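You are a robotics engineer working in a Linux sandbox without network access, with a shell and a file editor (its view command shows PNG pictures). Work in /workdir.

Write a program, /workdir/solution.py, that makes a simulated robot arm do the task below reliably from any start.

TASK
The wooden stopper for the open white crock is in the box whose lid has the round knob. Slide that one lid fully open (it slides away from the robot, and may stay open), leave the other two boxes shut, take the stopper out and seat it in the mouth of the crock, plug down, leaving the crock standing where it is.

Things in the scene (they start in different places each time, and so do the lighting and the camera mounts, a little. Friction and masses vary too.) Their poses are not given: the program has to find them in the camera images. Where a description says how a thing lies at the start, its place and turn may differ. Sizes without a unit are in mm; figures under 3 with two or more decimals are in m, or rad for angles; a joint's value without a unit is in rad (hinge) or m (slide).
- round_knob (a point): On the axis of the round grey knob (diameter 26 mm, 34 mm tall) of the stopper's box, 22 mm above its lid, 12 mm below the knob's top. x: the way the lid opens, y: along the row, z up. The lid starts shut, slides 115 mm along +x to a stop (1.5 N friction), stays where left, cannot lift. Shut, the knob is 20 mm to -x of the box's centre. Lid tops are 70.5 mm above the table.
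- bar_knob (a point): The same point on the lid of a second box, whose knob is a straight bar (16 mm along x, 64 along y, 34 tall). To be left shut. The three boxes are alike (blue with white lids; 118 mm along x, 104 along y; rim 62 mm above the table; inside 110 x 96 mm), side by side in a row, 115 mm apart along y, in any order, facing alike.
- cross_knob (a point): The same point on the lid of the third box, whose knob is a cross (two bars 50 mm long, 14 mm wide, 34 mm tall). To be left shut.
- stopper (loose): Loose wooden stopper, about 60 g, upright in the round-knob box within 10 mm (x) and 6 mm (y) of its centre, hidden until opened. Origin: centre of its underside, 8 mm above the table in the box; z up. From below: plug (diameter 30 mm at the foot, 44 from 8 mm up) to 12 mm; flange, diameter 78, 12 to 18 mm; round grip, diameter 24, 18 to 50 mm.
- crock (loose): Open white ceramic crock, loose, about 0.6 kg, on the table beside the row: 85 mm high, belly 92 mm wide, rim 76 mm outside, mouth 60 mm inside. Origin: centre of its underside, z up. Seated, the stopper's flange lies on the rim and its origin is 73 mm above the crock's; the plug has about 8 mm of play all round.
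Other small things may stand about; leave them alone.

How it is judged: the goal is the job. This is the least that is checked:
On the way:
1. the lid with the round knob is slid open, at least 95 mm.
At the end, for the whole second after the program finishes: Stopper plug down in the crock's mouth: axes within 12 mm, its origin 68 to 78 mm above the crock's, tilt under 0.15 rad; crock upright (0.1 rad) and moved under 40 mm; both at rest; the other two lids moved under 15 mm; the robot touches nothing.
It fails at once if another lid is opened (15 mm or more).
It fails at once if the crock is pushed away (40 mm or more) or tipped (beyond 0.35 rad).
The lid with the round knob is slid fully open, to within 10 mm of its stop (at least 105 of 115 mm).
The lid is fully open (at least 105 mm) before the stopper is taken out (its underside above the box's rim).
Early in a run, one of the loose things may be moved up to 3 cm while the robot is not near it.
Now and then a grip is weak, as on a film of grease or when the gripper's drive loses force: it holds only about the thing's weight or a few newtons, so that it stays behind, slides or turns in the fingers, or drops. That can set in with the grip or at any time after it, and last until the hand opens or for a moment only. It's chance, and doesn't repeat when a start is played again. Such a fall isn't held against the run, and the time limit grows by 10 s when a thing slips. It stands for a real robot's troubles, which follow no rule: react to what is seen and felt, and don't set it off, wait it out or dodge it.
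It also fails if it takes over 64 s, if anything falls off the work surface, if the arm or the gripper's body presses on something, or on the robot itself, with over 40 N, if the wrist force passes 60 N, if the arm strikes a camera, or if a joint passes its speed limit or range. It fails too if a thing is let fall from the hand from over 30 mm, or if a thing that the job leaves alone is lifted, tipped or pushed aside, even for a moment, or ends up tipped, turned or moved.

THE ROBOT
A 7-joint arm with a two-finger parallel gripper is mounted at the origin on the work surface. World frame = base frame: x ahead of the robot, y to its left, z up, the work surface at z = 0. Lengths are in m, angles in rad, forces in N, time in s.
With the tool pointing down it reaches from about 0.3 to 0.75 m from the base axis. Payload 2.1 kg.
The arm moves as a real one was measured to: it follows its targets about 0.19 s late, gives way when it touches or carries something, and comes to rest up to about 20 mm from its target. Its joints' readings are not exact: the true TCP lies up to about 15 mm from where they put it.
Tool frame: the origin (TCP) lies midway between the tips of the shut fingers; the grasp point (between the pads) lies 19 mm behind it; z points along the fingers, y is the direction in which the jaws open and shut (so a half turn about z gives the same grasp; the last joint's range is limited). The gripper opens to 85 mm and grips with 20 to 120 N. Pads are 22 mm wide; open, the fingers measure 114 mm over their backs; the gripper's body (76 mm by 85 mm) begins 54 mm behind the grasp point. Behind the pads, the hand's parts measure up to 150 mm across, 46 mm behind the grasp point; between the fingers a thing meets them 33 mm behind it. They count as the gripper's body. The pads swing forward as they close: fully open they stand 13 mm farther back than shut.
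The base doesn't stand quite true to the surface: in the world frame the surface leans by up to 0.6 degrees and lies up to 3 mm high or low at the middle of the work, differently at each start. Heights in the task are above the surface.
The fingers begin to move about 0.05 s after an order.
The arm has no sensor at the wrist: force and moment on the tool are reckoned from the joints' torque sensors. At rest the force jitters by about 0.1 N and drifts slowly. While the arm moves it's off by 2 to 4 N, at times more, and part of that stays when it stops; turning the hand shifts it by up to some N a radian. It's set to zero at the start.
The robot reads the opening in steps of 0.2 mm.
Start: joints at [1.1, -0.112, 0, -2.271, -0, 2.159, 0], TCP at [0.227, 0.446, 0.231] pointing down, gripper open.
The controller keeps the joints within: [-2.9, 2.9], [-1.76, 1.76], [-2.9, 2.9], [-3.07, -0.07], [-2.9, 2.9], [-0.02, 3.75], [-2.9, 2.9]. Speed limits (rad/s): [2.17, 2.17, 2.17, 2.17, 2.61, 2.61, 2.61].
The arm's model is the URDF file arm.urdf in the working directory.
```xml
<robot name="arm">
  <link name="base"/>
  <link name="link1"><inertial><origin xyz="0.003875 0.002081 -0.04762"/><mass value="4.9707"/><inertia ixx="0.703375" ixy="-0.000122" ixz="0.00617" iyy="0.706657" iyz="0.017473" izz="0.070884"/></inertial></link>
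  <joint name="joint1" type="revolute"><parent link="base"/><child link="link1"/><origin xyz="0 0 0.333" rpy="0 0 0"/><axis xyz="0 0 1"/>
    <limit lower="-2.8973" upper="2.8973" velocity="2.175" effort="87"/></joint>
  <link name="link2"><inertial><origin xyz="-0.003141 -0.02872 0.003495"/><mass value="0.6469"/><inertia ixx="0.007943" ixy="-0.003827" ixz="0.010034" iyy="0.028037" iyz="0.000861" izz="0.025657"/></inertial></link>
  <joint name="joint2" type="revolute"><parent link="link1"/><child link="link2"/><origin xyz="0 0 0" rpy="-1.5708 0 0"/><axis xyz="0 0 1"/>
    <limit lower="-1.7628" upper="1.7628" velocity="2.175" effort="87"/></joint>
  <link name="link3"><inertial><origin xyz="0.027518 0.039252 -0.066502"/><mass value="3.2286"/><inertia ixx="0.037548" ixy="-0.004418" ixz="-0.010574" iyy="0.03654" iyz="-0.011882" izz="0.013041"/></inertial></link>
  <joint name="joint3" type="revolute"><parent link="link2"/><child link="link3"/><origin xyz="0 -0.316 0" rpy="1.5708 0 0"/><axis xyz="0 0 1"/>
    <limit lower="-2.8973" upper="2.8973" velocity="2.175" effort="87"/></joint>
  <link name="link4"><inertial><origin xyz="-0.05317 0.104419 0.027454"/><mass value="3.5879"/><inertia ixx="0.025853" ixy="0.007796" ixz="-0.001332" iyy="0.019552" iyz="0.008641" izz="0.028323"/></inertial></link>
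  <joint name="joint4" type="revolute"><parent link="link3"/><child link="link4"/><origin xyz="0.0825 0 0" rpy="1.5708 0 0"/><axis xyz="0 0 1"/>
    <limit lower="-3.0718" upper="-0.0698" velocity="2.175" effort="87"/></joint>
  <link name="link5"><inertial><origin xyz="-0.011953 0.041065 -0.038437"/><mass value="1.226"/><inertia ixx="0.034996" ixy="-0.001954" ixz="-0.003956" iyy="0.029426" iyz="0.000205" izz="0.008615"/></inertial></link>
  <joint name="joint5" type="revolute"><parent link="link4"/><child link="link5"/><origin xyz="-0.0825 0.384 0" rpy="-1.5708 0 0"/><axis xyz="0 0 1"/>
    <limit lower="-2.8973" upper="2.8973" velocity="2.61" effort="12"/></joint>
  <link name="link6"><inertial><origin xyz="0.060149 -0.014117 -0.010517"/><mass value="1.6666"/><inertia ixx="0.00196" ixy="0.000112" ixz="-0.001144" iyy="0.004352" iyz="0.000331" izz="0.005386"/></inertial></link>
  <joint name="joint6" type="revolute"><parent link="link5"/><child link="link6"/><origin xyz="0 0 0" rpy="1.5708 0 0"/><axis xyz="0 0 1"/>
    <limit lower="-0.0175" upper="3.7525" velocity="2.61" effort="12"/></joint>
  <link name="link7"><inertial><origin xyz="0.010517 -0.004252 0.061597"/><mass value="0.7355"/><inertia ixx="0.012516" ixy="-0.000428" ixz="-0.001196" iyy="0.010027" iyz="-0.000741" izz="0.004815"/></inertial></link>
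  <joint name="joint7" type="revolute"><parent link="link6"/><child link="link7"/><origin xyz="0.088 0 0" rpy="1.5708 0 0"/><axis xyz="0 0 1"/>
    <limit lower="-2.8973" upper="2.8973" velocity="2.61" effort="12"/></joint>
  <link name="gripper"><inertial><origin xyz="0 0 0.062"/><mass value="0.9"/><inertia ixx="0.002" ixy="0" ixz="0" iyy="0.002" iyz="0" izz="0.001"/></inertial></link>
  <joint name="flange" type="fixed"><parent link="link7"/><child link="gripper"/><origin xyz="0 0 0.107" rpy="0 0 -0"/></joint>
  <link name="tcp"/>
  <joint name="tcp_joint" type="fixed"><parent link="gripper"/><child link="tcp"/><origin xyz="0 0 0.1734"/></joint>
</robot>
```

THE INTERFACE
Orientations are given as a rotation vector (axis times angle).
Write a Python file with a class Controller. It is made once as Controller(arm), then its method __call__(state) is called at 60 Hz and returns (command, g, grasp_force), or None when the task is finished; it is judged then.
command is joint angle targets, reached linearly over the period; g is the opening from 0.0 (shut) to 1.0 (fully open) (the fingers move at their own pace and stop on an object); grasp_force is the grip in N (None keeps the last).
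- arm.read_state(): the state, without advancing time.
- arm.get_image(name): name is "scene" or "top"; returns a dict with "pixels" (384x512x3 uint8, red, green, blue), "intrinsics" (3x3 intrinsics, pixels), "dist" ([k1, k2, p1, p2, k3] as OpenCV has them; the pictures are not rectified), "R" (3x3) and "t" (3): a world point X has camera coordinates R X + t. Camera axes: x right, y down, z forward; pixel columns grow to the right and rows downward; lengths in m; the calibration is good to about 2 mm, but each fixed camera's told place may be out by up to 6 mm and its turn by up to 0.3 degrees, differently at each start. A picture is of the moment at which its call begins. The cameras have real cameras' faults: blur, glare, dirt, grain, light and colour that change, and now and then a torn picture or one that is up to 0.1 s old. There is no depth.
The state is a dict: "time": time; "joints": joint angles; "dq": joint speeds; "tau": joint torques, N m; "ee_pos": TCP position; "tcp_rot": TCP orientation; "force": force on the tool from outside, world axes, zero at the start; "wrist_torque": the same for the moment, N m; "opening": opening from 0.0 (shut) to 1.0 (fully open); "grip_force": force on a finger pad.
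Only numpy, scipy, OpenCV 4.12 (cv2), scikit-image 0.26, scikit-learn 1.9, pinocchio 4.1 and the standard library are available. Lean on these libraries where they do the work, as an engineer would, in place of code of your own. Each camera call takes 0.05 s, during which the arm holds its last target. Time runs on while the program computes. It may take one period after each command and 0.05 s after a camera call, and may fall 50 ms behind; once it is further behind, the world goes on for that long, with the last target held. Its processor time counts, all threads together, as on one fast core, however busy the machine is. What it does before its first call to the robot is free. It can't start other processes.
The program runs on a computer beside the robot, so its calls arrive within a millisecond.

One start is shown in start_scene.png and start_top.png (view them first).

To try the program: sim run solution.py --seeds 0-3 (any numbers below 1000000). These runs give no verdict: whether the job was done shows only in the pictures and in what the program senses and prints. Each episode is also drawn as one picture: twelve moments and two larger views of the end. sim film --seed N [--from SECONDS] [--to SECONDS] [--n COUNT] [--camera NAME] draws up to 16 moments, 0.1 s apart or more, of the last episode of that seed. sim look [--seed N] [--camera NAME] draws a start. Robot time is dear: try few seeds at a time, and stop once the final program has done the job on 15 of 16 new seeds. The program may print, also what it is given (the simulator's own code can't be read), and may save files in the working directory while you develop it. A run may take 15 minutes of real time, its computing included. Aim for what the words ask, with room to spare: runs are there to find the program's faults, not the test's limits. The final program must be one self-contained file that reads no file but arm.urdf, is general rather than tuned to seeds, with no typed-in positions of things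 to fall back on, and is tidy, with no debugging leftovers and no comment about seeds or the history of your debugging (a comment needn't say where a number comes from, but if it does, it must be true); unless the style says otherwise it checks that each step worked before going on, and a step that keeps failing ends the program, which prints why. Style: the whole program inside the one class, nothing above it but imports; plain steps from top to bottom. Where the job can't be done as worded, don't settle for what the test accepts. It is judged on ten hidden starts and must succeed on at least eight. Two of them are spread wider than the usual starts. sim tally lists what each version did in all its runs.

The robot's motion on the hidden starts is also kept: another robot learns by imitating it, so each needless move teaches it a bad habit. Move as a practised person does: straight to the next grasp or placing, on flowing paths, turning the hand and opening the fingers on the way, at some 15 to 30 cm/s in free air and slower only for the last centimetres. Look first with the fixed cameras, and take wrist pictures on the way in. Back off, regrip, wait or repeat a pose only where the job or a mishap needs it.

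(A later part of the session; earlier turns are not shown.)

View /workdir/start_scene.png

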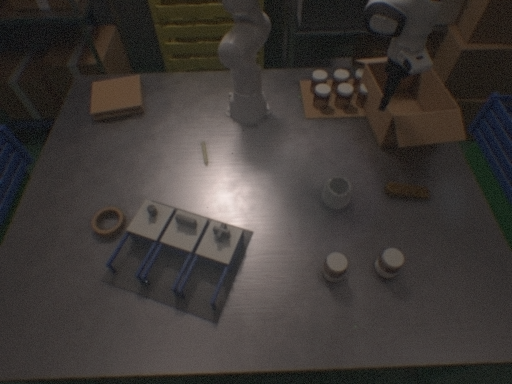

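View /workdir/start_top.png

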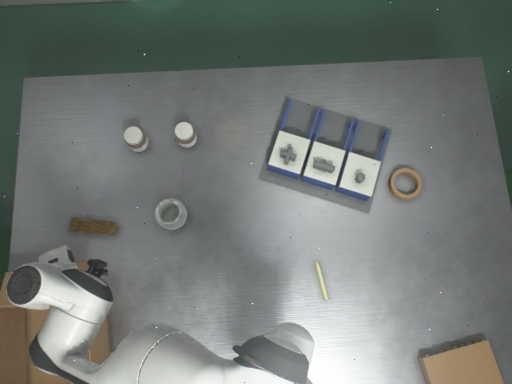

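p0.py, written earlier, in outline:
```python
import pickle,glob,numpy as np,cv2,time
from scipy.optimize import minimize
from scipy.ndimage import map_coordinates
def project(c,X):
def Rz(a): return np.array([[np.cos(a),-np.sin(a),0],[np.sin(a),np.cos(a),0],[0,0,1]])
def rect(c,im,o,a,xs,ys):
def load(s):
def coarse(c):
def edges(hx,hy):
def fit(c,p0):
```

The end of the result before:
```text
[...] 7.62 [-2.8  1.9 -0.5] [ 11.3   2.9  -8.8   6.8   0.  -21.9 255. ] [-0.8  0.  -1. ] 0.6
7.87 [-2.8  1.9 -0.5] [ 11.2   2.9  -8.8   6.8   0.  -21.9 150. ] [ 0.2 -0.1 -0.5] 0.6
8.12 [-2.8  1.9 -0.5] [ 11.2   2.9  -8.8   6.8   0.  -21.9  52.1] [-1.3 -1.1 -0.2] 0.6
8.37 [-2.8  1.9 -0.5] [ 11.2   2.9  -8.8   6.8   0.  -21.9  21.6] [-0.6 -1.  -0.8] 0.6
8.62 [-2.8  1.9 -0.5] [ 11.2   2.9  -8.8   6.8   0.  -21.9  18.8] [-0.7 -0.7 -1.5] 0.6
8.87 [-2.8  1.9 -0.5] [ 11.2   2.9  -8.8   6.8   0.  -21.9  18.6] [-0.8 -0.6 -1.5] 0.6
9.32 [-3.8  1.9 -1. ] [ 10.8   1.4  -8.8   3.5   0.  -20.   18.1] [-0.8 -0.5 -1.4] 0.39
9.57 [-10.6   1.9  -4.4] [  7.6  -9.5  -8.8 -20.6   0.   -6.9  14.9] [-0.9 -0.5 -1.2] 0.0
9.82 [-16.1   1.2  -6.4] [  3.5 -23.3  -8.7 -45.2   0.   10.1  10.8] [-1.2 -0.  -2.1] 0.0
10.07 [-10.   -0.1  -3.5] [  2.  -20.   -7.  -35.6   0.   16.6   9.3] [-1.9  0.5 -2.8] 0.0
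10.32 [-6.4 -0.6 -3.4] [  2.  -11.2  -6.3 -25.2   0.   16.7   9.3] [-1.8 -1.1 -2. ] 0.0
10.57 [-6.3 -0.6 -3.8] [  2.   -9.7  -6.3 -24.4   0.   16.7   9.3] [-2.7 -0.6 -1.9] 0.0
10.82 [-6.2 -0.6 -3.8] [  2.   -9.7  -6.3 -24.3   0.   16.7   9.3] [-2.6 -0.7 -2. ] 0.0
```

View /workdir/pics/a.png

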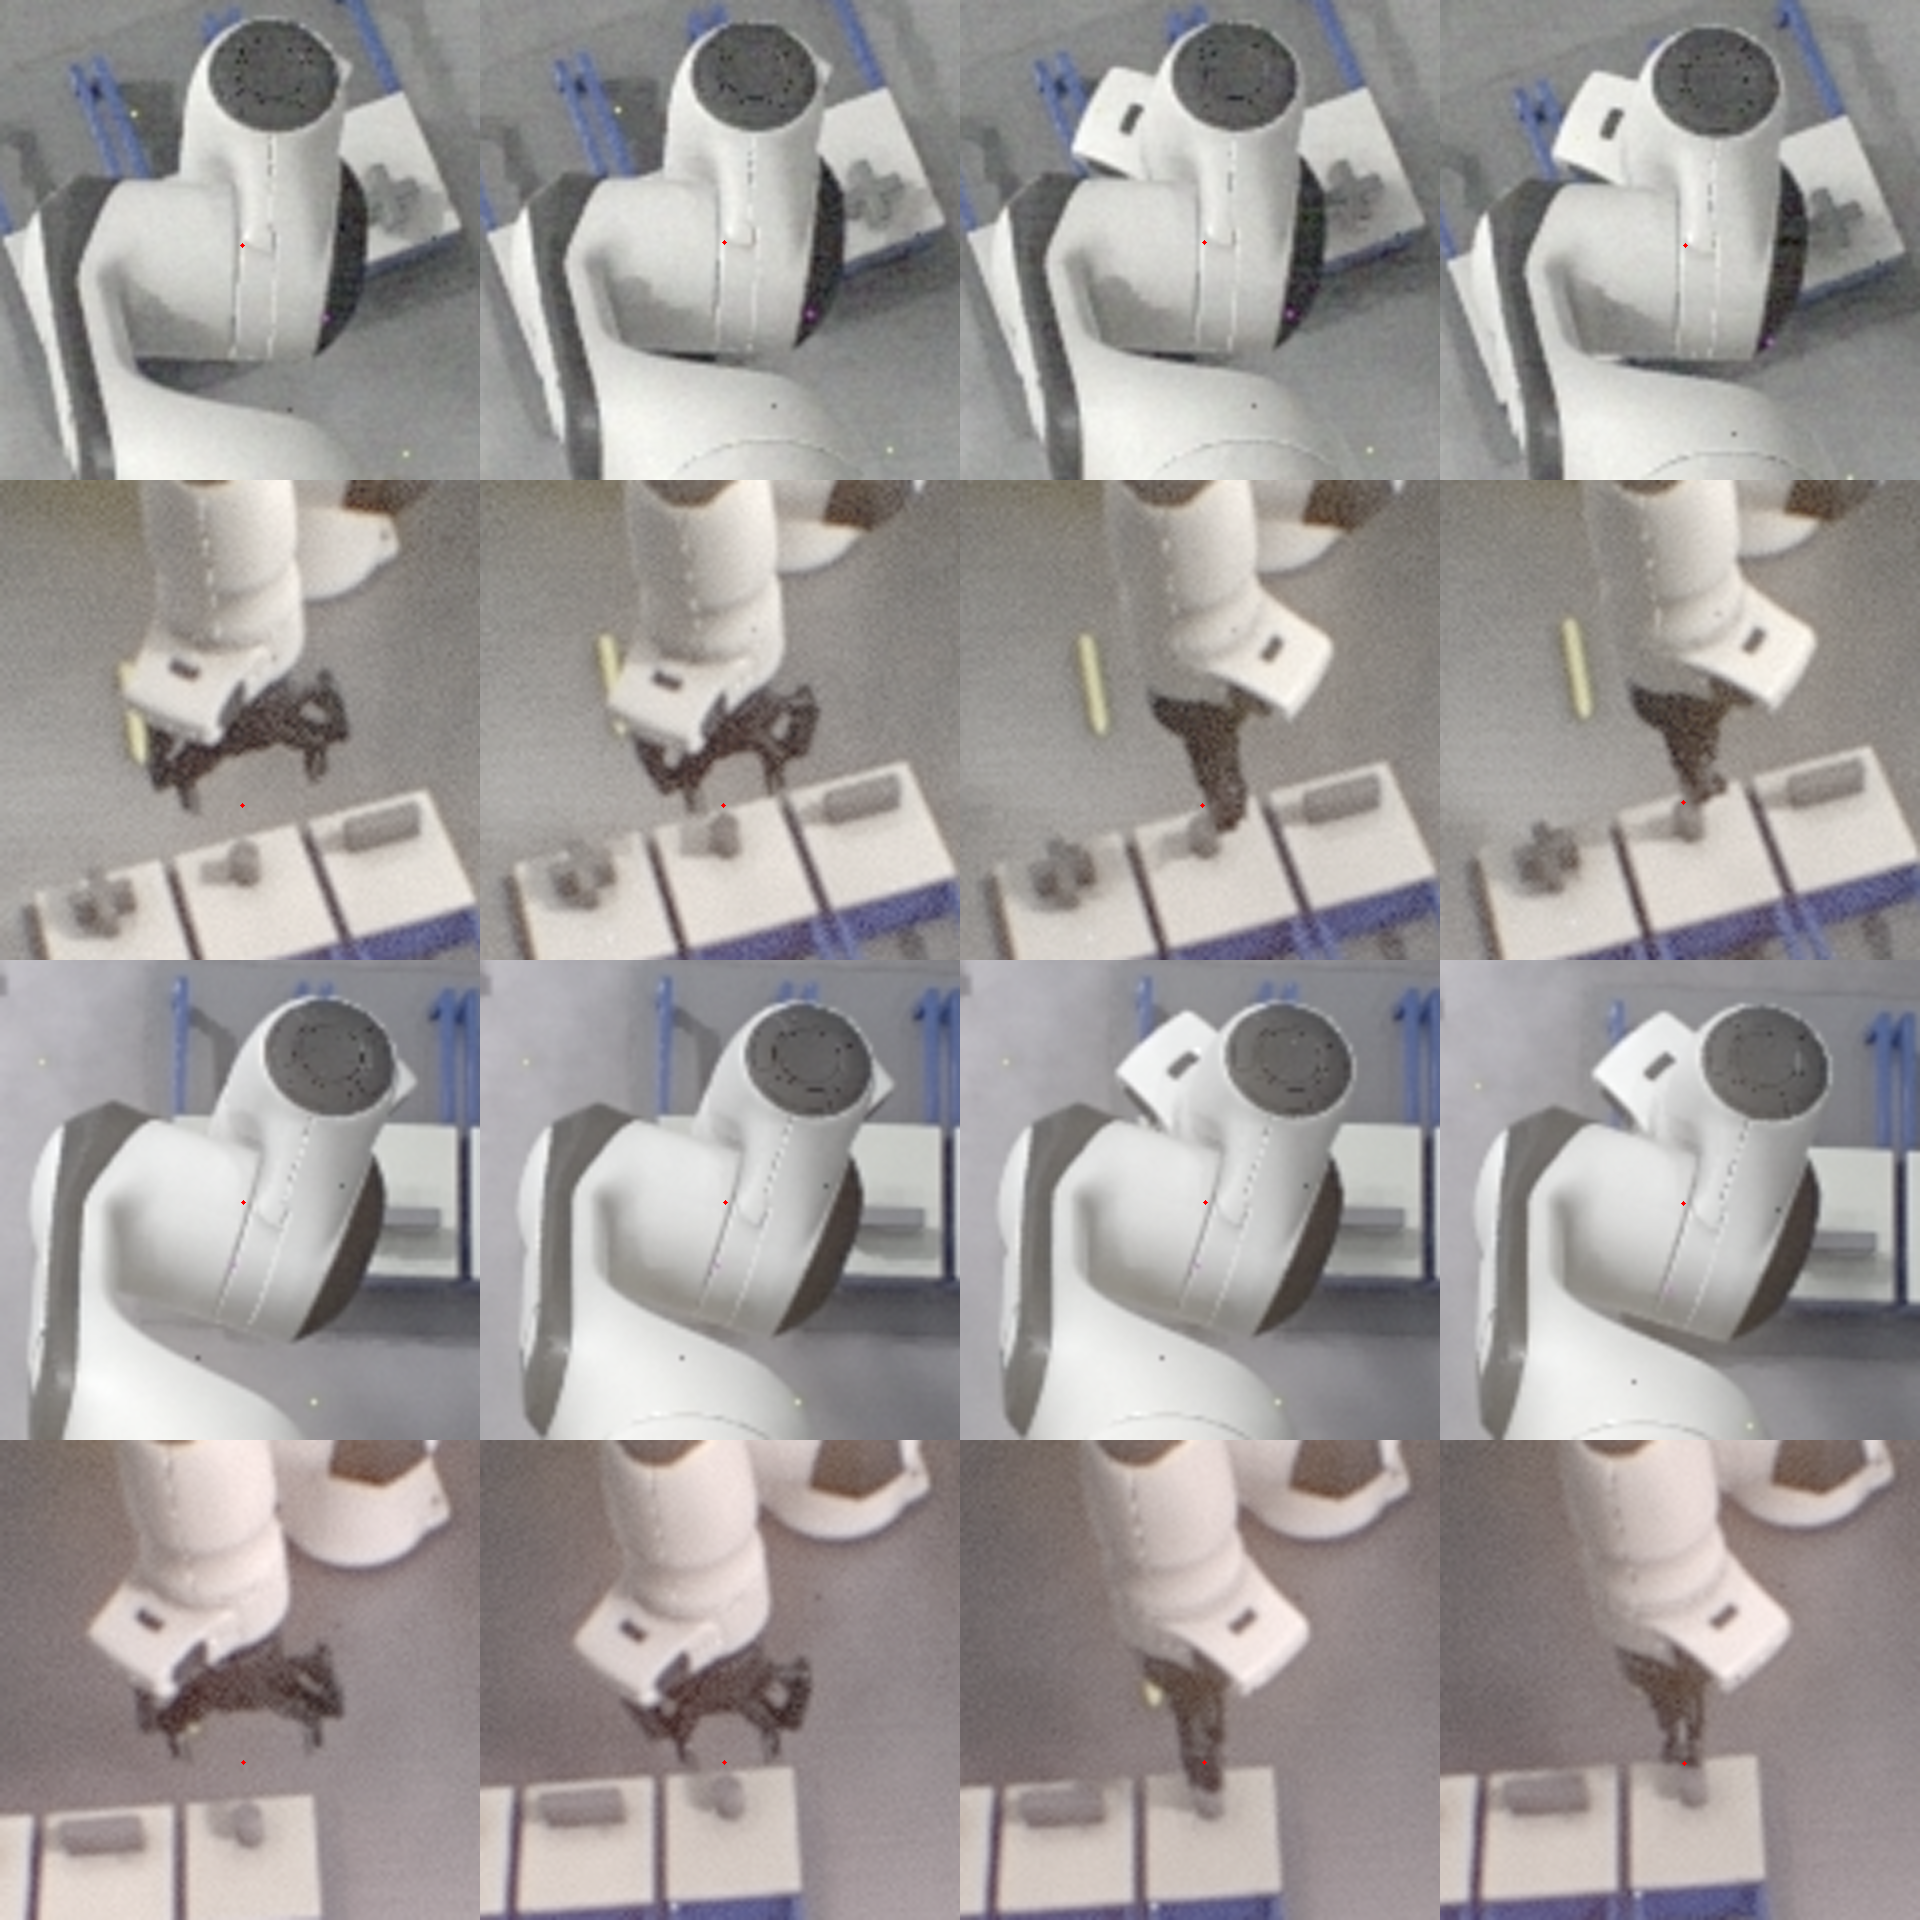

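```bash
cd /workdir; cat > id.py <<'E'
import pickle,glob,numpy as np,pinocchio as pin
from scipy.signal import savgol_filter
np.set_printoptions(precision=3,suppress=True,linewidth=150)
m=pin.buildModelFromUrdf('arm.urdf'); d=m.createData(); f=m.getFrameId('tcp')
log,_,_=pickle.load(open(sorted(glob.glob('log/exp1*'))[0],'rb'))
t=np.array([l[0]['time'] for l in log]); q=np.array([l[0]['joints'] for l in log]); dq=np.array([l[0]['dq'] for l in log]); c=np.array([l[1] for l in log]); tau=np.array([l[0]['tau'] for l in log])
T=np.arange(t[0],t[-1],1/60); I=lambda a:np.stack([np.interp(T,t,x) for x in a.T],1)
q,dq,c,tau=map(I,(q,dq,c,tau)); ddq=savgol_filter(dq,7,2,deriv=1,delta=1/60,axis=0)
for j in(0,1,3,5,6):
  for dl in range(0,10):
    e=(np.roll(c,dl,0)-q)[:,j]; ok=(np.abs(dq[:,j])>.03); ok[:12]=0
    A=np.c_[dq[:,j],ddq[:,j],np.sign(dq[:,j])][ok]; x=np.linalg.lstsq(A,e[ok],rcond=None)[0]
    print(j,dl,x,(A@x-e[ok]).std().round(4))
print(np.c_[T,c[:,0],q[:,0],dq[:,0],c[:,3],dq[:,3]][:25])
print(np.c_[T,[l for l in np.interp(T,t,[l[0]['opening'] for l in log])]][235:270].T)
E
python3 id.py
```

```text
0 0 [0.193 0.018 0.011] 0.0011
0 1 [0.178 0.015 0.011] 0.001
0 2 [0.163 0.012 0.01 ] 0.0009
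0 3 [0.147 0.01  0.01 ] 0.0008
0 4 [0.131 0.007 0.009] 0.0007
0 5 [0.115 0.005 0.009] 0.0007
0 6 [0.099 0.003 0.009] 0.0007
0 7 [0.082 0.002 0.009] 0.0006
0 8 [0.066 0.001 0.009] 0.0006
0 9 [ 0.049 -0.     0.008] 0.0006
1 0 [0.302 0.034 0.007] 0.0083
1 1 [0.291 0.03  0.007] 0.008
1 2 [0.279 0.026 0.006] 0.0078
1 3 [0.266 0.023 0.006] 0.0076
1 4 [0.253 0.019 0.006] 0.0074
1 5 [0.239 0.016 0.006] 0.0073
1 6 [0.225 0.013 0.006] 0.0072
1 7 [0.211 0.01  0.006] 0.0072
1 8 [0.196 0.007 0.005] 0.0072
1 9 [0.181 0.005 0.005] 0.0072
3 0 [0.25  0.033 0.019] 0.0052
3 1 [0.237 0.03  0.019] 0.0047
3 2 [0.224 0.026 0.018] 0.0042
3 3 [0.21  0.022 0.018] 0.0038
3 4 [0.196 0.019 0.018] 0.0035
3 5 [0.182 0.016 0.018] 0.0033
3 6 [0.168 0.013 0.017] 0.0031
3 7 [0.153 0.01  0.017] 0.003
3 8 [0.139 0.007 0.017] 0.003
3 9 [0.124 0.005 0.017] 0.003
5 0 [0.145 0.025 0.024] 0.0068
5 1 [0.138 0.023 0.023] 0.0067
5 2 [0.13  0.021 0.023] 0.0065
5 3 [0.121 0.019 0.022] 0.0064
5 4 [0.112 0.017 0.021] 0.0063
5 5 [0.102 0.015 0.021] 0.0062
5 6 [0.093 0.014 0.02 ] 0.0062
5 7 [0.082 0.012 0.02 ] 0.0061
5 8 [0.072 0.011 0.019] 0.0061
5 9 [0.061 0.01  0.018] 0.0061
6 0 [0.207 0.016 0.014] 0.0053
6 1 [0.192 0.013 0.013] 0.0049
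6 2 [0.176 0.01  0.013] 0.0046
6 3 [0.16  0.007 0.013] 0.0044
6 4 [0.144 0.005 0.012] 0.0043
6 5 [0.128 0.003 0.012] 0.0042
6 6 [0.111 0.001 0.012] 0.0042
6 7 [ 0.094 -0.001  0.012] 0.0042
6 8 [ 0.077 -0.002  0.013] 0.0042
6 9 [ 0.06  -0.003  0.013] 0.0043
[[ 0.     1.1    1.1    0.001 -2.271 -0.001]
 [ 0.017  1.1    1.1    0.001 -2.271 -0.001]
 [ 0.033  1.1    1.1    0.    -2.271 -0.001]
 [ 0.05   1.1    1.1    0.    -2.271 -0.001]
 [ 0.067  1.1    1.1    0.    -2.271 -0.001]
 [ 0.083  1.1    1.1    0.    -2.272 -0.001]
 [ 0.1    1.1    1.1    0.    -2.272 -0.001]
 [ 0.117  1.1    1.1    0.    -2.272 -0.001]
 [ 0.133  1.1    1.1    0.    -2.272 -0.001]
 [ 0.15   1.1    1.1    0.    -2.272 -0.001]
 [ 0.167  1.1    1.1    0.    -2.272 -0.001]
 [ 0.183  1.1    1.1    0.    -2.273 -0.001]
 [ 0.2    1.1    1.1    0.    -2.273 -0.001]
 [ 0.217  1.1    1.1    0.    -2.273 -0.001]
 [ 0.233  1.1    1.1   -0.    -2.273 -0.   ]
 [ 0.25   1.1    1.1   -0.    -2.273 -0.   ]
 [ 0.267  1.1    1.1    0.    -2.273  0.001]
 [ 0.283  1.1    1.1   -0.001 -2.273 -0.001]
 [ 0.3    1.1    1.1   -0.    -2.273 -0.   ]
 [ 0.317  1.1    1.1   -0.    -2.273  0.001]
 [ 0.333  1.1    1.1    0.    -2.274  0.   ]
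 [ 0.35   1.099  1.1    0.    -2.274 -0.   ]
 [ 0.367  1.099  1.1   -0.    -2.274 -0.001]
 [ 0.383  1.099  1.1    0.    -2.275 -0.002]
 [ 0.4    1.098  1.1    0.    -2.275 -0.   ]]
[[3.917 3.933 3.95  3.967 3.983 4.    4.017 4.033 4.05  4.067 4.083 4.1   4.117 4.133 4.15  4.167 4.183 4.2   4.217 4.233 4.25  4.267 4.283 4.3
  4.317 4.333 4.35  4.367 4.383 4.4   4.417 4.433 4.45  4.467 4.483]
 [1.    1.    1.    1.    1.    1.    1.    1.    1.    1.    1.    1.    1.    1.    1.    1.    1.    1.    1.    1.    0.984 0.961 0.936 0.909
  0.884 0.857 0.83  0.803 0.775 0.748 0.719 0.692 0.663 0.634 0.611]]
```

```bash
cd /workdir; cat > id2.py <<'E'
exec(open('id.py').read().split('for j in')[0])
from scipy.optimize import least_squares
J=np.array([pin.computeFrameJacobian(m,d,x,m.getFrameId('gripper'),pin.LOCAL_WORLD_ALIGNED).copy() for x in q]); M=np.array([pin.crba(m,d,x).copy() for x in q]); M=np.triu(M)+np.triu(M,1).transpose(0,2,1)
Kq=np.diag([40,30,50,25,35,25,10.]);Dq=np.diag([4,6,5,5,3,2,1.])
for kx in (400,750):
 K=Kq+J.transpose(0,2,1)@np.diag([kx]*3+[15]*3)@J; D=Dq+J.transpose(0,2,1)@np.diag([37]*3+[2]*3)@J
 for dl in range(0,9):
    r=np.einsum('nij,nj->ni',K,np.roll(c,dl,0)-q)-np.einsum('nij,nj->ni',D,dq)-np.einsum('nij,nj->ni',M,ddq); o=[]
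    for j in(0,1,3,5,6):
        ok=(np.abs(dq[:,j])>.03); ok[:12]=0
        A=np.c_[dq[:,j],ddq[:,j],np.sign(dq[:,j])][ok]; x=np.linalg.lstsq(A,r[ok,j],rcond=None)[0]; o.append(np.r_[x,(A@x-r[ok,j]).std()].round(2))
    print(kx,dl,*o)
print(K[200],M[200])
E
python3 id2.py
```

```text
400 0 [9.68 2.07 1.75 0.3 ] [6.71 1.3  0.13 0.45] [2.03 0.91 1.77 0.36] [ 3.13 -0.18  0.58  0.22] [ 2.5   0.36 -0.12  0.42]
400 1 [8.04 1.61 1.55 0.24] [6.58 1.11 0.07 0.45] [1.09 0.7  1.75 0.36] [ 2.44 -0.15  0.64  0.18] [ 2.03  0.28 -0.02  0.33]
400 2 [6.37 1.19 1.37 0.19] [6.42 0.92 0.02 0.45] [0.14 0.5  1.74 0.36] [ 1.76 -0.11  0.69  0.14] [1.55 0.22 0.08 0.25]
400 3 [4.68 0.8  1.2  0.14] [ 6.24  0.74 -0.03  0.46] [-0.84  0.31  1.73  0.37] [ 1.1  -0.07  0.73  0.11] [1.06 0.15 0.19 0.17]
400 4 [2.96 0.44 1.04 0.11] [ 6.04  0.56 -0.08  0.47] [-1.82  0.14  1.71  0.38] [ 0.44 -0.03  0.78  0.07] [0.57 0.1  0.3  0.09]
400 5 [1.22 0.12 0.89 0.09] [ 5.81  0.39 -0.13  0.49] [-2.82 -0.02  1.69  0.39] [-0.19  0.01  0.83  0.04] [0.07 0.05 0.41 0.01]
400 6 [-0.54 -0.18  0.75  0.1 ] [ 5.57  0.23 -0.18  0.51] [-3.84 -0.17  1.67  0.4 ] [-0.81  0.06  0.88  0.04] [-0.43  0.    0.53  0.07]
400 7 [-2.32 -0.43  0.62  0.13] [ 5.3   0.07 -0.23  0.53] [-4.86 -0.31  1.65  0.41] [-1.41  0.11  0.92  0.07] [-0.94 -0.03  0.65  0.14]
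400 8 [-4.1  -0.66  0.5   0.16] [ 5.01 -0.08 -0.28  0.56] [-5.89 -0.43  1.63  0.42] [-1.99  0.17  0.96  0.11] [-1.45 -0.06  0.77  0.22]
750 0 [19.46  4.24  3.4   0.74] [8.15 2.4  0.4  0.85] [7.34 1.32 2.87 0.67] [ 5.75 -1.44  0.05  0.86] [ 2.5   0.36 -0.12  0.42]
750 1 [17.02  3.53  3.07  0.63] [8.21 2.14 0.31 0.82] [5.87 1.01 2.85 0.66] [ 4.63 -1.33  0.16  0.79] [ 2.03  0.28 -0.02  0.33]
750 2 [14.55  2.85  2.76  0.54] [8.23 1.88 0.22 0.78] [4.36 0.72 2.83 0.65] [ 3.54 -1.22  0.27  0.72] [1.55 0.22 0.08 0.25]
750 3 [12.03  2.23  2.47  0.45] [8.23 1.63 0.13 0.75] [2.84 0.45 2.8  0.65] [ 2.48 -1.11  0.38  0.65] [1.06 0.15 0.19 0.17]
750 4 [9.48 1.66 2.2  0.36] [8.19 1.39 0.04 0.73] [1.29 0.2  2.78 0.65] [ 1.46 -0.99  0.48  0.58] [0.57 0.1  0.3  0.09]
750 5 [6.9  1.15 1.95 0.28] [ 8.13  1.15 -0.05  0.71] [-0.28 -0.04  2.75  0.65] [ 0.47 -0.87  0.58  0.5 ] [0.07 0.05 0.41 0.01]
750 6 [4.28 0.68 1.7  0.22] [ 8.03  0.92 -0.14  0.71] [-1.86 -0.25  2.72  0.65] [-0.47 -0.74  0.68  0.43] [-0.43  0.    0.53  0.07]
750 7 [1.65 0.26 1.47 0.17] [ 7.91  0.7  -0.23  0.71] [-3.46 -0.45  2.69  0.66] [-1.37 -0.61  0.78  0.35] [-0.94 -0.03  0.65  0.14]
750 8 [-1.01 -0.1   1.26  0.15] [ 7.76  0.49 -0.32  0.72] [-5.08 -0.62  2.65  0.66] [-2.22 -0.48  0.87  0.28] [-1.45 -0.06  0.77  0.22]
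[[ 208.288   -0.005  166.644   -0.169   -6.205   -0.048  -14.998]
 [  -0.005  198.281   -0.169 -155.569   -0.075  -44.468    0.018]
 [ 166.644   -0.169  215.293   -0.001   -7.571   -0.     -14.831]
 [  -0.169 -155.569   -0.001  247.853   -0.      68.276   -0.   ]
 [  -6.205   -0.075   -7.571   -0.      50.135   -0.      10.608]
 [  -0.048  -44.468   -0.      68.276   -0.      54.395   -0.   ]
 [ -14.998    0.018  -14.831   -0.      10.608   -0.      25.   ]] [[ 1.048 -0.016  0.974 -0.018 -0.025 -0.    -0.009]
 [-0.016  1.55  -0.015 -0.759 -0.011 -0.133  0.001]
 [ 0.974 -0.015  1.011 -0.019 -0.029  0.    -0.008]
 [-0.018 -0.759 -0.019  1.1    0.026  0.196  0.001]
 [-0.025 -0.011 -0.029  0.026  0.028 -0.     0.003]
 [-0.    -0.133  0.     0.196 -0.     0.067  0.   ]
 [-0.009  0.001 -0.008  0.001  0.003  0.     0.006]]
```

```bash
cd /workdir; cat > id3.py <<'E'
src=open('id.py').read().split('for j in')[0]
for k in (0,1):
  exec(src.replace("'))[0],'rb'","'))[%d],'rb'"%k))
  for fr in ('gripper','tcp'):
    J=np.array([pin.computeFrameJacobian(m,d,x,m.getFrameId(fr),pin.LOCAL_WORLD_ALIGNED).copy() for x in q]); M=np.array([pin.crba(m,d,x).copy() for x in q]); M=np.triu(M)+np.triu(M,1).transpose(0,2,1)
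    Kq=np.diag([40,30,50,25,35,25,10.]);Dq=np.diag([4,6,5,5,3,2,1.])
    K=Kq+J.transpose(0,2,1)@np.diag([400]*3+[15]*3)@J; D=Dq+J.transpose(0,2,1)@np.diag([37]*3+[2]*3)@J
    r=np.einsum('nij,nj->ni',K,np.roll(c,5,0)-q)-np.einsum('nij,nj->ni',D,dq)-np.einsum('nij,nj->ni',M,ddq)
    if fr=='gripper' and k==0:
        for i in range(15,len(T),12): print('%.2f'%T[i],r[i].round(2),dq[i].round(2))
    for j in range(7):
        ok=(np.abs(dq[:,j])>.015); ok[:12]=0
        if ok.sum()<10: continue
        A=np.c_[dq[:,j],ddq[:,j],np.sign(dq[:,j]),T*0+1][ok]; x=np.linalg.lstsq(A,r[ok,j],rcond=None)[0]; print(fr,j,x,(A@x-r[ok,j]).std().round(2))
E
python3 id3.py
```

```text
0.25 [ 0.   -0.04  0.   -0.07  0.    0.06 -0.  ] [-0. -0.  0. -0. -0. -0.  0.]
0.45 [-0.15 -0.2  -0.11 -0.05  0.    0.11  0.01] [ 0.  0. -0. -0. -0. -0.  0.]
0.65 [-1.08 -1.12 -0.71 -0.08 -0.    0.22  0.12] [-0.01  0.    0.   -0.02  0.    0.    0.  ]
0.85 [-1.27 -2.55 -0.77 -0.19 -0.05  0.56  0.06] [-0.13 -0.02  0.   -0.09  0.    0.   -0.  ]
1.05 [-1.39 -2.71 -0.8  -0.36 -0.16  0.83 -0.18] [-0.27 -0.16 -0.   -0.24  0.    0.03 -0.  ]
1.25 [-1.5  -2.61 -0.67 -0.5  -0.28  0.8  -0.45] [-0.41 -0.29 -0.01 -0.37  0.    0.07 -0.05]
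1.45 [-1.61 -2.39 -0.51 -0.6  -0.3   0.77 -0.44] [-0.59 -0.32 -0.01 -0.42  0.    0.09 -0.18]
1.65 [-1.76 -2.18 -0.46 -0.57 -0.32  0.76 -0.44] [-0.75 -0.27 -0.01 -0.37  0.    0.11 -0.28]
1.85 [-1.92 -1.89 -0.57 -0.48 -0.32  0.76 -0.43] [-0.85 -0.14 -0.   -0.25  0.    0.13 -0.35]
2.05 [-1.96 -0.33 -0.69 -0.32 -0.3   0.78 -0.41] [-0.86 -0.    0.   -0.1   0.    0.15 -0.35]
2.25 [-1.8   0.32 -0.68  0.96 -0.27  0.82 -0.41] [-0.76  0.1   0.    0.    0.    0.17 -0.29]
2.45 [-1.58  0.45 -0.58  1.87 -0.26  0.79 -0.4 ] [-0.59  0.25 -0.    0.11 -0.    0.14 -0.2 ]
2.65 [-1.33  0.35 -0.43  1.85 -0.23  0.82 -0.41] [-0.41  0.3   0.    0.23  0.    0.07 -0.11]
2.85 [-1.02  0.14 -0.21  1.84 -0.2   0.84 -0.41] [-0.24  0.25 -0.    0.2  -0.    0.03 -0.05]
3.05 [-0.8  -0.04 -0.02  1.84 -0.18  0.85 -0.41] [-0.11  0.14 -0.    0.12 -0.    0.01 -0.01]
3.25 [-0.69 -0.1   0.14  1.8  -0.17  0.83 -0.39] [-0.02  0.04 -0.    0.04 -0.   -0.    0.  ]
3.45 [-0.54 -0.24  0.31  1.81 -0.17  0.79 -0.37] [0. 0. 0. 0. 0. 0. 0.]
3.65 [-0.53 -0.23  0.32  1.8  -0.16  0.8  -0.37] [-0.  0.  0.  0.  0. -0.  0.]
3.85 [-0.54 -0.23  0.31  1.81 -0.17  0.8  -0.37] [ 0. -0. -0. -0.  0. -0.  0.]
4.05 [-0.55 -0.22  0.31  1.79 -0.16  0.79 -0.37] [-0.  0.  0.  0.  0. -0. -0.]
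4.25 [-0.54 -0.22  0.31  1.79 -0.17  0.8  -0.37] [-0.  0. -0.  0.  0. -0.  0.]
4.45 [-0.55 -0.04  0.3   1.59 -0.16  0.86 -0.37] [ 0.  0.  0. -0. -0. -0.  0.]
4.65 [-0.53  0.15  0.32  0.77 -0.16  0.88 -0.37] [-0.    0.06  0.   -0.   -0.    0.07 -0.  ]
4.85 [-0.54  0.14  0.31  0.01 -0.16  0.87 -0.37] [ 0.    0.14 -0.   -0.    0.    0.13 -0.  ]
5.05 [-0.56  0.02  0.3  -0.16 -0.17  0.83 -0.37] [ 0.    0.13 -0.   -0.    0.    0.12  0.  ]
5.25 [-0.54 -0.15  0.31  0.04 -0.16  0.84 -0.37] [-0.    0.05 -0.    0.   -0.    0.03  0.  ]
5.45 [-0.53 -0.47  0.33  0.2  -0.16  0.85 -0.37] [-0. -0. -0.  0.  0. -0.  0.]
5.65 [-0.55 -0.48  0.3   0.21 -0.16  0.85 -0.37] [-0. -0.  0.  0.  0.  0. -0.]
5.85 [-0.54 -0.46  0.31  0.2  -0.16  0.85 -0.37] [-0. -0.  0.  0. -0.  0.  0.]
6.05 [-0.56 -0.47  0.3   0.2  -0.16  0.85 -0.37] [ 0. -0. -0.  0. -0. -0. -0.]
6.25 [-0.55 -0.49  0.31  0.23 -0.16  0.85 -0.37] [ 0. -0.  0. -0. -0.  0.  0.]
6.45 [-0.52 -0.48  0.33  0.22 -0.19  0.86 -0.48] [ 0.    0.    0.    0.   -0.   -0.   -0.08]
6.65 [-0.53 -0.44  0.33  0.19 -0.18  0.84 -0.55] [ 0.  -0.  -0.   0.   0.   0.  -0.4]
6.85 [-0.6  -0.49  0.26  0.23 -0.12  0.86 -0.58] [ 0.    0.   -0.   -0.   -0.    0.   -0.83]
7.05 [-0.67 -0.49  0.18  0.23 -0.06  0.86 -0.57] [-0.    0.    0.    0.   -0.   -0.   -1.21]
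7.25 [-0.7  -0.48  0.14  0.21 -0.02  0.85 -0.54] [-0.   -0.    0.    0.   -0.    0.   -1.43]
7.45 [-0.67 -0.48  0.16  0.21 -0.    0.85 -0.49] [-0.    0.   -0.    0.   -0.    0.   -1.42]
7.65 [-0.67 -0.47  0.16  0.2  -0.01  0.84 -0.42] [ 0.   0.  -0.  -0.   0.   0.  -1.2]
7.85 [-0.62 -0.48  0.21  0.2  -0.05  0.85 -0.38] [-0.    0.   -0.   -0.    0.    0.   -0.81]
8.05 [-0.55 -0.45  0.28  0.17 -0.1   0.84 -0.35] [-0.   -0.   -0.    0.   -0.    0.   -0.38]
8.25 [-0.46 -0.46  0.37  0.2  -0.16  0.85 -0.39] [-0.   -0.   -0.    0.   -0.    0.   -0.08]
8.45 [-0.43 -0.47  0.39  0.2  -0.19  0.85 -0.42] [-0.   -0.    0.    0.    0.   -0.   -0.01]
8.65 [-0.43 -0.48  0.4   0.21 -0.19  0.85 -0.43] [ 0.  0. -0.  0.  0.  0. -0.]
8.85 [-0.44 -0.47  0.4   0.2  -0.19  0.85 -0.43] [ 0. -0. -0.  0.  0. -0. -0.]
9.05 [-0.43 -0.47  0.4   0.21 -0.19  0.85 -0.43] [ 0. -0. -0.  0. -0. -0. -0.]
9.25 [-0.42 -0.47  0.4   0.22 -0.18  0.85 -0.43] [-0.  0.  0. -0. -0. -0.  0.]
9.45 [-0.37 -0.61  0.44  0.88 -0.19  0.88 -0.42] [-0.  0.  0.  0.  0.  0.  0.]
9.65 [-0.19 -0.54  0.56  2.17 -0.19  0.81 -0.41] [ 0.    0.    0.    0.01 -0.    0.    0.  ]
9.85 [ 0.03 -0.29  0.7   2.15 -0.19  0.27 -0.39] [-0.    0.03  0.    0.09 -0.   -0.    0.  ]
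10.05 [ 0.11 -0.39  0.76  2.11 -0.17 -0.02 -0.38] [ 0.    0.05  0.    0.08 -0.    0.   -0.  ]
10.25 [ 0.14 -0.43  0.78  2.08 -0.18 -0.04 -0.38] [-0.    0.03  0.    0.02  0.   -0.   -0.  ]
10.45 [ 0.16 -0.44  0.8   2.09 -0.18 -0.04 -0.38] [ 0.  0. -0.  0. -0. -0. -0.]
10.65 [ 0.13 -0.49  0.78  2.11 -0.18 -0.04 -0.38] [ 0. -0. -0. -0. -0.  0. -0.]
10.85 [ 0.15 -0.46  0.79  2.08 -0.19 -0.04 -0.38] [-0.  0. -0.  0.  0. -0.  0.]
gripper 0 [ 1.226  0.12   0.444 -0.444] 0.09
gripper 1 [ 1.598  0.402  0.924 -1.088] 0.14
gripper 3 [ 0.732 -0.022  1.047  0.823] 0.13
gripper 5 [-0.246  0.013  0.419  0.419] 0.04
gripper 6 [ 0.072  0.048  0.207 -0.207] 0.01
tcp 0 [ 1.262  0.067  0.448 -0.448] 0.09
tcp 1 [-0.104  0.189  0.604 -1.135] 0.2
tcp 3 [1.489 0.305 1.296 1.345] 0.13
tcp 5 [ 0.419 -0.762  0.544  0.544] 0.47
tcp 6 [ 0.072  0.048  0.207 -0.207] 0.01
gripper 0 [ 1.214  0.09   0.442 -0.442] 0.11
gripper 1 [ 1.478  0.421  0.921 -1.042] 0.15
gripper 3 [ 0.719 -0.032  1.044  0.787] 0.14
gripper 5 [-0.181  0.013  0.408  0.408] 0.04
gripper 6 [ 0.073  0.048  0.206 -0.206] 0.01
tcp 0 [ 1.257  0.036  0.449 -0.449] 0.1
tcp 1 [-0.151  0.194  0.607 -1.084] 0.19
tcp 3 [1.437 0.262 1.29  1.288] 0.14
tcp 5 [ 2.46  -0.762  0.429  0.429] 0.48
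tcp 6 [ 0.073  0.048  0.206 -0.206] 0.01
```

```bash
cd /workdir; cat > trk.py <<'E'
import numpy as np,pinocchio as pin,collections
np.set_printoptions(precision=1,suppress=True,linewidth=150)
m=pin.buildModelFromUrdf('arm.urdf'); d=m.createData(); f=m.getFrameId('tcp'); fg=m.getFrameId('gripper')
def Rz(a): return pin.exp3(np.array([0,0,a]))
def KD(q):
    J=pin.computeFrameJacobian(m,d,q,fg,pin.LOCAL_WORLD_ALIGNED); M=pin.crba(m,d,q); M=np.triu(M)+np.triu(M,1).T
    return np.diag([40,30,50,25,35,25,10.])+J.T@np.diag([400]*3+[15]*3)@J, np.diag([4,6,5,5,3,2,1.])+J.T@np.diag([37]*3+[2]*3)@J, M
def fk(q): pin.framesForwardKinematics(m,d,q); return d.oMf[f].copy()
def ik(q,p,yaw):
    for i in range(3):
        T=fk(q); e=np.r_[p-T.translation,pin.log3(Rz(yaw)@np.diag([1.,-1,-1])@T.rotation.T)]
        J=pin.computeFrameJacobian(m,d,q,f,pin.LOCAL_WORLD_ALIGNED); q=q+np.linalg.solve(np.vstack([J,np.eye(7)[2]]),np.r_[e,-q[2]])
    return q
segs=[(0,2.6,[.27,-.6,0,-1.]),(.6,2.2,[0,0,-.09,0]),(2.5,.9,[0.006,-.005,-.055,0]),(3.9,1.1,[.115,.02,0,0]),(5.3,.7,[0,0,.04,0]),(5.6,1,[-.095,-.015,0,0]),(6.4,1.1,[.005,0,-.09,0]),(8,1,[0,0,.12,0]),(8.6,2,[-.1,.45,0,.7]),(10.3,1.2,[.004,.004,-.055,0])]
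def ref(t):
    x=np.array([.227,.446,.231,1.1])
    for t0,T,D in segs: u=np.clip((t-t0)/T,0,1); x=x+u**3*(10-15*u+6*u*u)*np.array(D)
    return x
def run(kp,ki,fs,ke,v0,fr=1.,verbose=False,b0=1):
    q=ik(np.array([1.1,-.11,0,-2.27,0,2.16,0]),ref(0)[:3],1.1); v=np.zeros(7); qr=q.copy(); buf=collections.deque([q.copy()]*7,7)
    F=np.array([.9,1.0,.8,1.05,.6,.42,.41]); B=np.array([0,-1.05,0,.8,0,.4,0]); I=B*b0; E=[];C=[]
    for k in range(12*60):
        t=k/60; Q=[ik(qr,ref(t+h)[:3],ref(t+h)[3]) for h in(-.03,0,.03)]; qr=Q[1]; vr=(Q[2]-Q[0])/.06; ar=(Q[2]+Q[0]-2*qr)/.03**2
        qd=ik(qr,ref(t-.09)[:3],ref(t-.09)[3]); e=qd-q; K,D,M=KD(q)
        I=I+ki*K@e/60
        c=qr+kp*e+np.linalg.solve(K,D@vr+M@ar+fs*F*np.tanh((vr+ke*e)/v0)+I); buf.append(c); C.append(fk(c).translation)
        E.append((fk(q).translation-ref(t-.09)[:3])*1e3)
        M=M+np.eye(7)*.1; h=1/240; A=np.linalg.inv(M+h*(D+np.eye(7)*.5)); lam=np.zeros(7)
        for s in range(4):
            cc=buf[1]+(buf[2]-buf[1])*(s+1)/4 
            vv=A@(M@v+h*(K@(cc-q)-B))+A@lam
            for it in range(4):
                for j in range(7):
                    n=np.clip(lam[j]-vv[j]/A[j,j],-h*F[j]*fr,h*F[j]*fr); vv+=A[:,j]*(n-lam[j]); lam[j]=n
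            v=vv; q=q+h*v
    E=np.array(E); n=np.linalg.norm(E,axis=1)
    print((kp,ki,fs,ke,v0,fr),'rms %.1f max %.1f'%(np.sqrt((n**2).mean()),n.max()),n[[int(x*60) for x in(3.5,3.9,5.2,7.6,8,11.5,11.9)]],'cmd acc %.2f'%(np.diff(C,2,axis=0).std()*3600))
if __name__=='__main__':
  for a in [(0,0,0,0,1),(.5,2,0,0,1),(.5,2,.8,0,.02),(.5,2,.8,4,.02),(.5,1,.8,4,.02),(.3,1.5,.8,3,.03),(1,2,.8,2,.03),(.5,3,.7,2,.02)]:
    for fr in(.7,1,1.3): run(*a,fr,b0=.7)
E
python3 trk.py; python3 - <<'E'
import sys; sys.path.insert(0,'/workdir')
from p0 import *
r=[]
for s in range(28):
    b=coarse(load(s)['top']); r.append([round(np.hypot(*(np.array(b[1:3])+(Rz(b[3])@[.095,k*.115,0])[:2])),3) for k in(-1,0,1)])
print(np.sort(np.max(r,1)))
E
```

```text
(0, 0, 0, 0, 1, 0.7) rms 4.1 max 6.3 [5.4 5.4 4.2 2.5 2.5 4.2 4.1] cmd acc 0.27
(0, 0, 0, 0, 1, 1) rms 6.1 max 8.8 [8.1 8.1 5.9 3.6 3.5 6.8 6.7] cmd acc 0.27
(0, 0, 0, 0, 1, 1.3) rms 8.1 max 11.5 [10.8 10.7  7.5  5.   5.   9.4  9.3] cmd acc 0.27
(0.5, 2, 0, 0, 1, 0.7) rms 2.3 max 5.8 [0.2 0.2 0.7 2.6 1.4 2.  1.1] cmd acc 0.27
(0.5, 2, 0, 0, 1, 1) rms 3.3 max 8.2 [0.4 0.2 1.4 3.3 3.  1.2 1.3] cmd acc 0.28
(0.5, 2, 0, 0, 1, 1.3) rms 4.5 max 10.5 [0.3 0.2 2.1 3.9 4.  0.5 0.6] cmd acc 0.28
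(0.5, 2, 0.8, 0, 0.02, 0.7) rms 1.1 max 3.0 [0.9 0.9 0.9 0.9 0.7 1.1 0.8] cmd acc 0.71
(0.5, 2, 0.8, 0, 0.02, 1) rms 1.3 max 3.2 [1.1 1.1 1.5 1.3 1.3 1.9 1.4] cmd acc 0.71
(0.5, 2, 0.8, 0, 0.02, 1.3) rms 2.1 max 4.8 [1.  0.9 2.1 1.9 1.9 2.4 2.2] cmd acc 0.71
(0.5, 2, 0.8, 4, 0.02, 0.7) rms 1.1 max 2.7 [1.  0.7 0.8 0.6 0.5 1.2 0.8] cmd acc 0.72
(0.5, 2, 0.8, 4, 0.02, 1) rms 1.2 max 2.8 [1.2 1.  1.3 1.3 1.1 1.4 0.9] cmd acc 0.71
(0.5, 2, 0.8, 4, 0.02, 1.3) rms 1.9 max 4.5 [1.  0.8 1.8 1.8 1.8 1.6 1.1] cmd acc 0.73
(0.5, 1, 0.8, 4, 0.02, 0.7) rms 1.2 max 2.4 [1.2 1.1 0.5 0.6 0.6 1.3 1.2] cmd acc 0.72
(0.5, 1, 0.8, 4, 0.02, 1) rms 1.2 max 2.1 [1.2 1.1 1.2 1.3 1.2 1.6 1.4] cmd acc 0.72
(0.5, 1, 0.8, 4, 0.02, 1.3) rms 2.0 max 4.2 [1.4 1.3 2.  1.5 1.5 2.  1.7] cmd acc 0.72
(0.3, 1.5, 0.8, 3, 0.03, 0.7) rms 1.3 max 2.8 [1.2 1.  0.9 1.  0.9 1.5 1.2] cmd acc 0.51
(0.3, 1.5, 0.8, 3, 0.03, 1) rms 1.4 max 3.1 [1.4 1.2 1.4 1.1 1.1 1.9 1.2] cmd acc 0.51
(0.3, 1.5, 0.8, 3, 0.03, 1.3) rms 2.2 max 5.1 [1.3 1.  1.9 1.5 1.5 2.  1.9] cmd acc 0.51
(1, 2, 0.8, 2, 0.03, 0.7) rms 1.0 max 2.2 [1.  0.7 0.5 0.8 0.7 1.  0.9] cmd acc 0.51
(1, 2, 0.8, 2, 0.03, 1) rms 1.1 max 2.7 [1.1 0.9 0.9 1.3 1.3 1.5 1.1] cmd acc 0.51
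(1, 2, 0.8, 2, 0.03, 1.3) rms 1.8 max 4.1 [1.  0.8 1.2 1.6 1.6 1.8 1.3] cmd acc 0.51
(0.5, 3, 0.7, 2, 0.02, 0.7) rms 1.0 max 2.5 [0.7 0.6 1.1 0.9 0.8 0.9 0.8] cmd acc 0.64
(0.5, 3, 0.7, 2, 0.02, 1) rms 1.4 max 3.7 [1.  0.9 1.5 1.6 1.2 1.4 0.5] cmd acc 0.64
(0.5, 3, 0.7, 2, 0.02, 1.3) rms 2.2 max 5.3 [0.8 0.8 1.7 2.2 1.4 1.6 0.8] cmd acc 0.64
[0.526 0.565 0.583 0.586 0.592 0.601 0.613 0.613 0.614 0.621 0.645 0.645
 0.647 0.652 0.654 0.655 0.657 0.66  0.668 0.687 0.695 0.698 0.723 0.739
 0.741 0.751 0.765 0.773]
```

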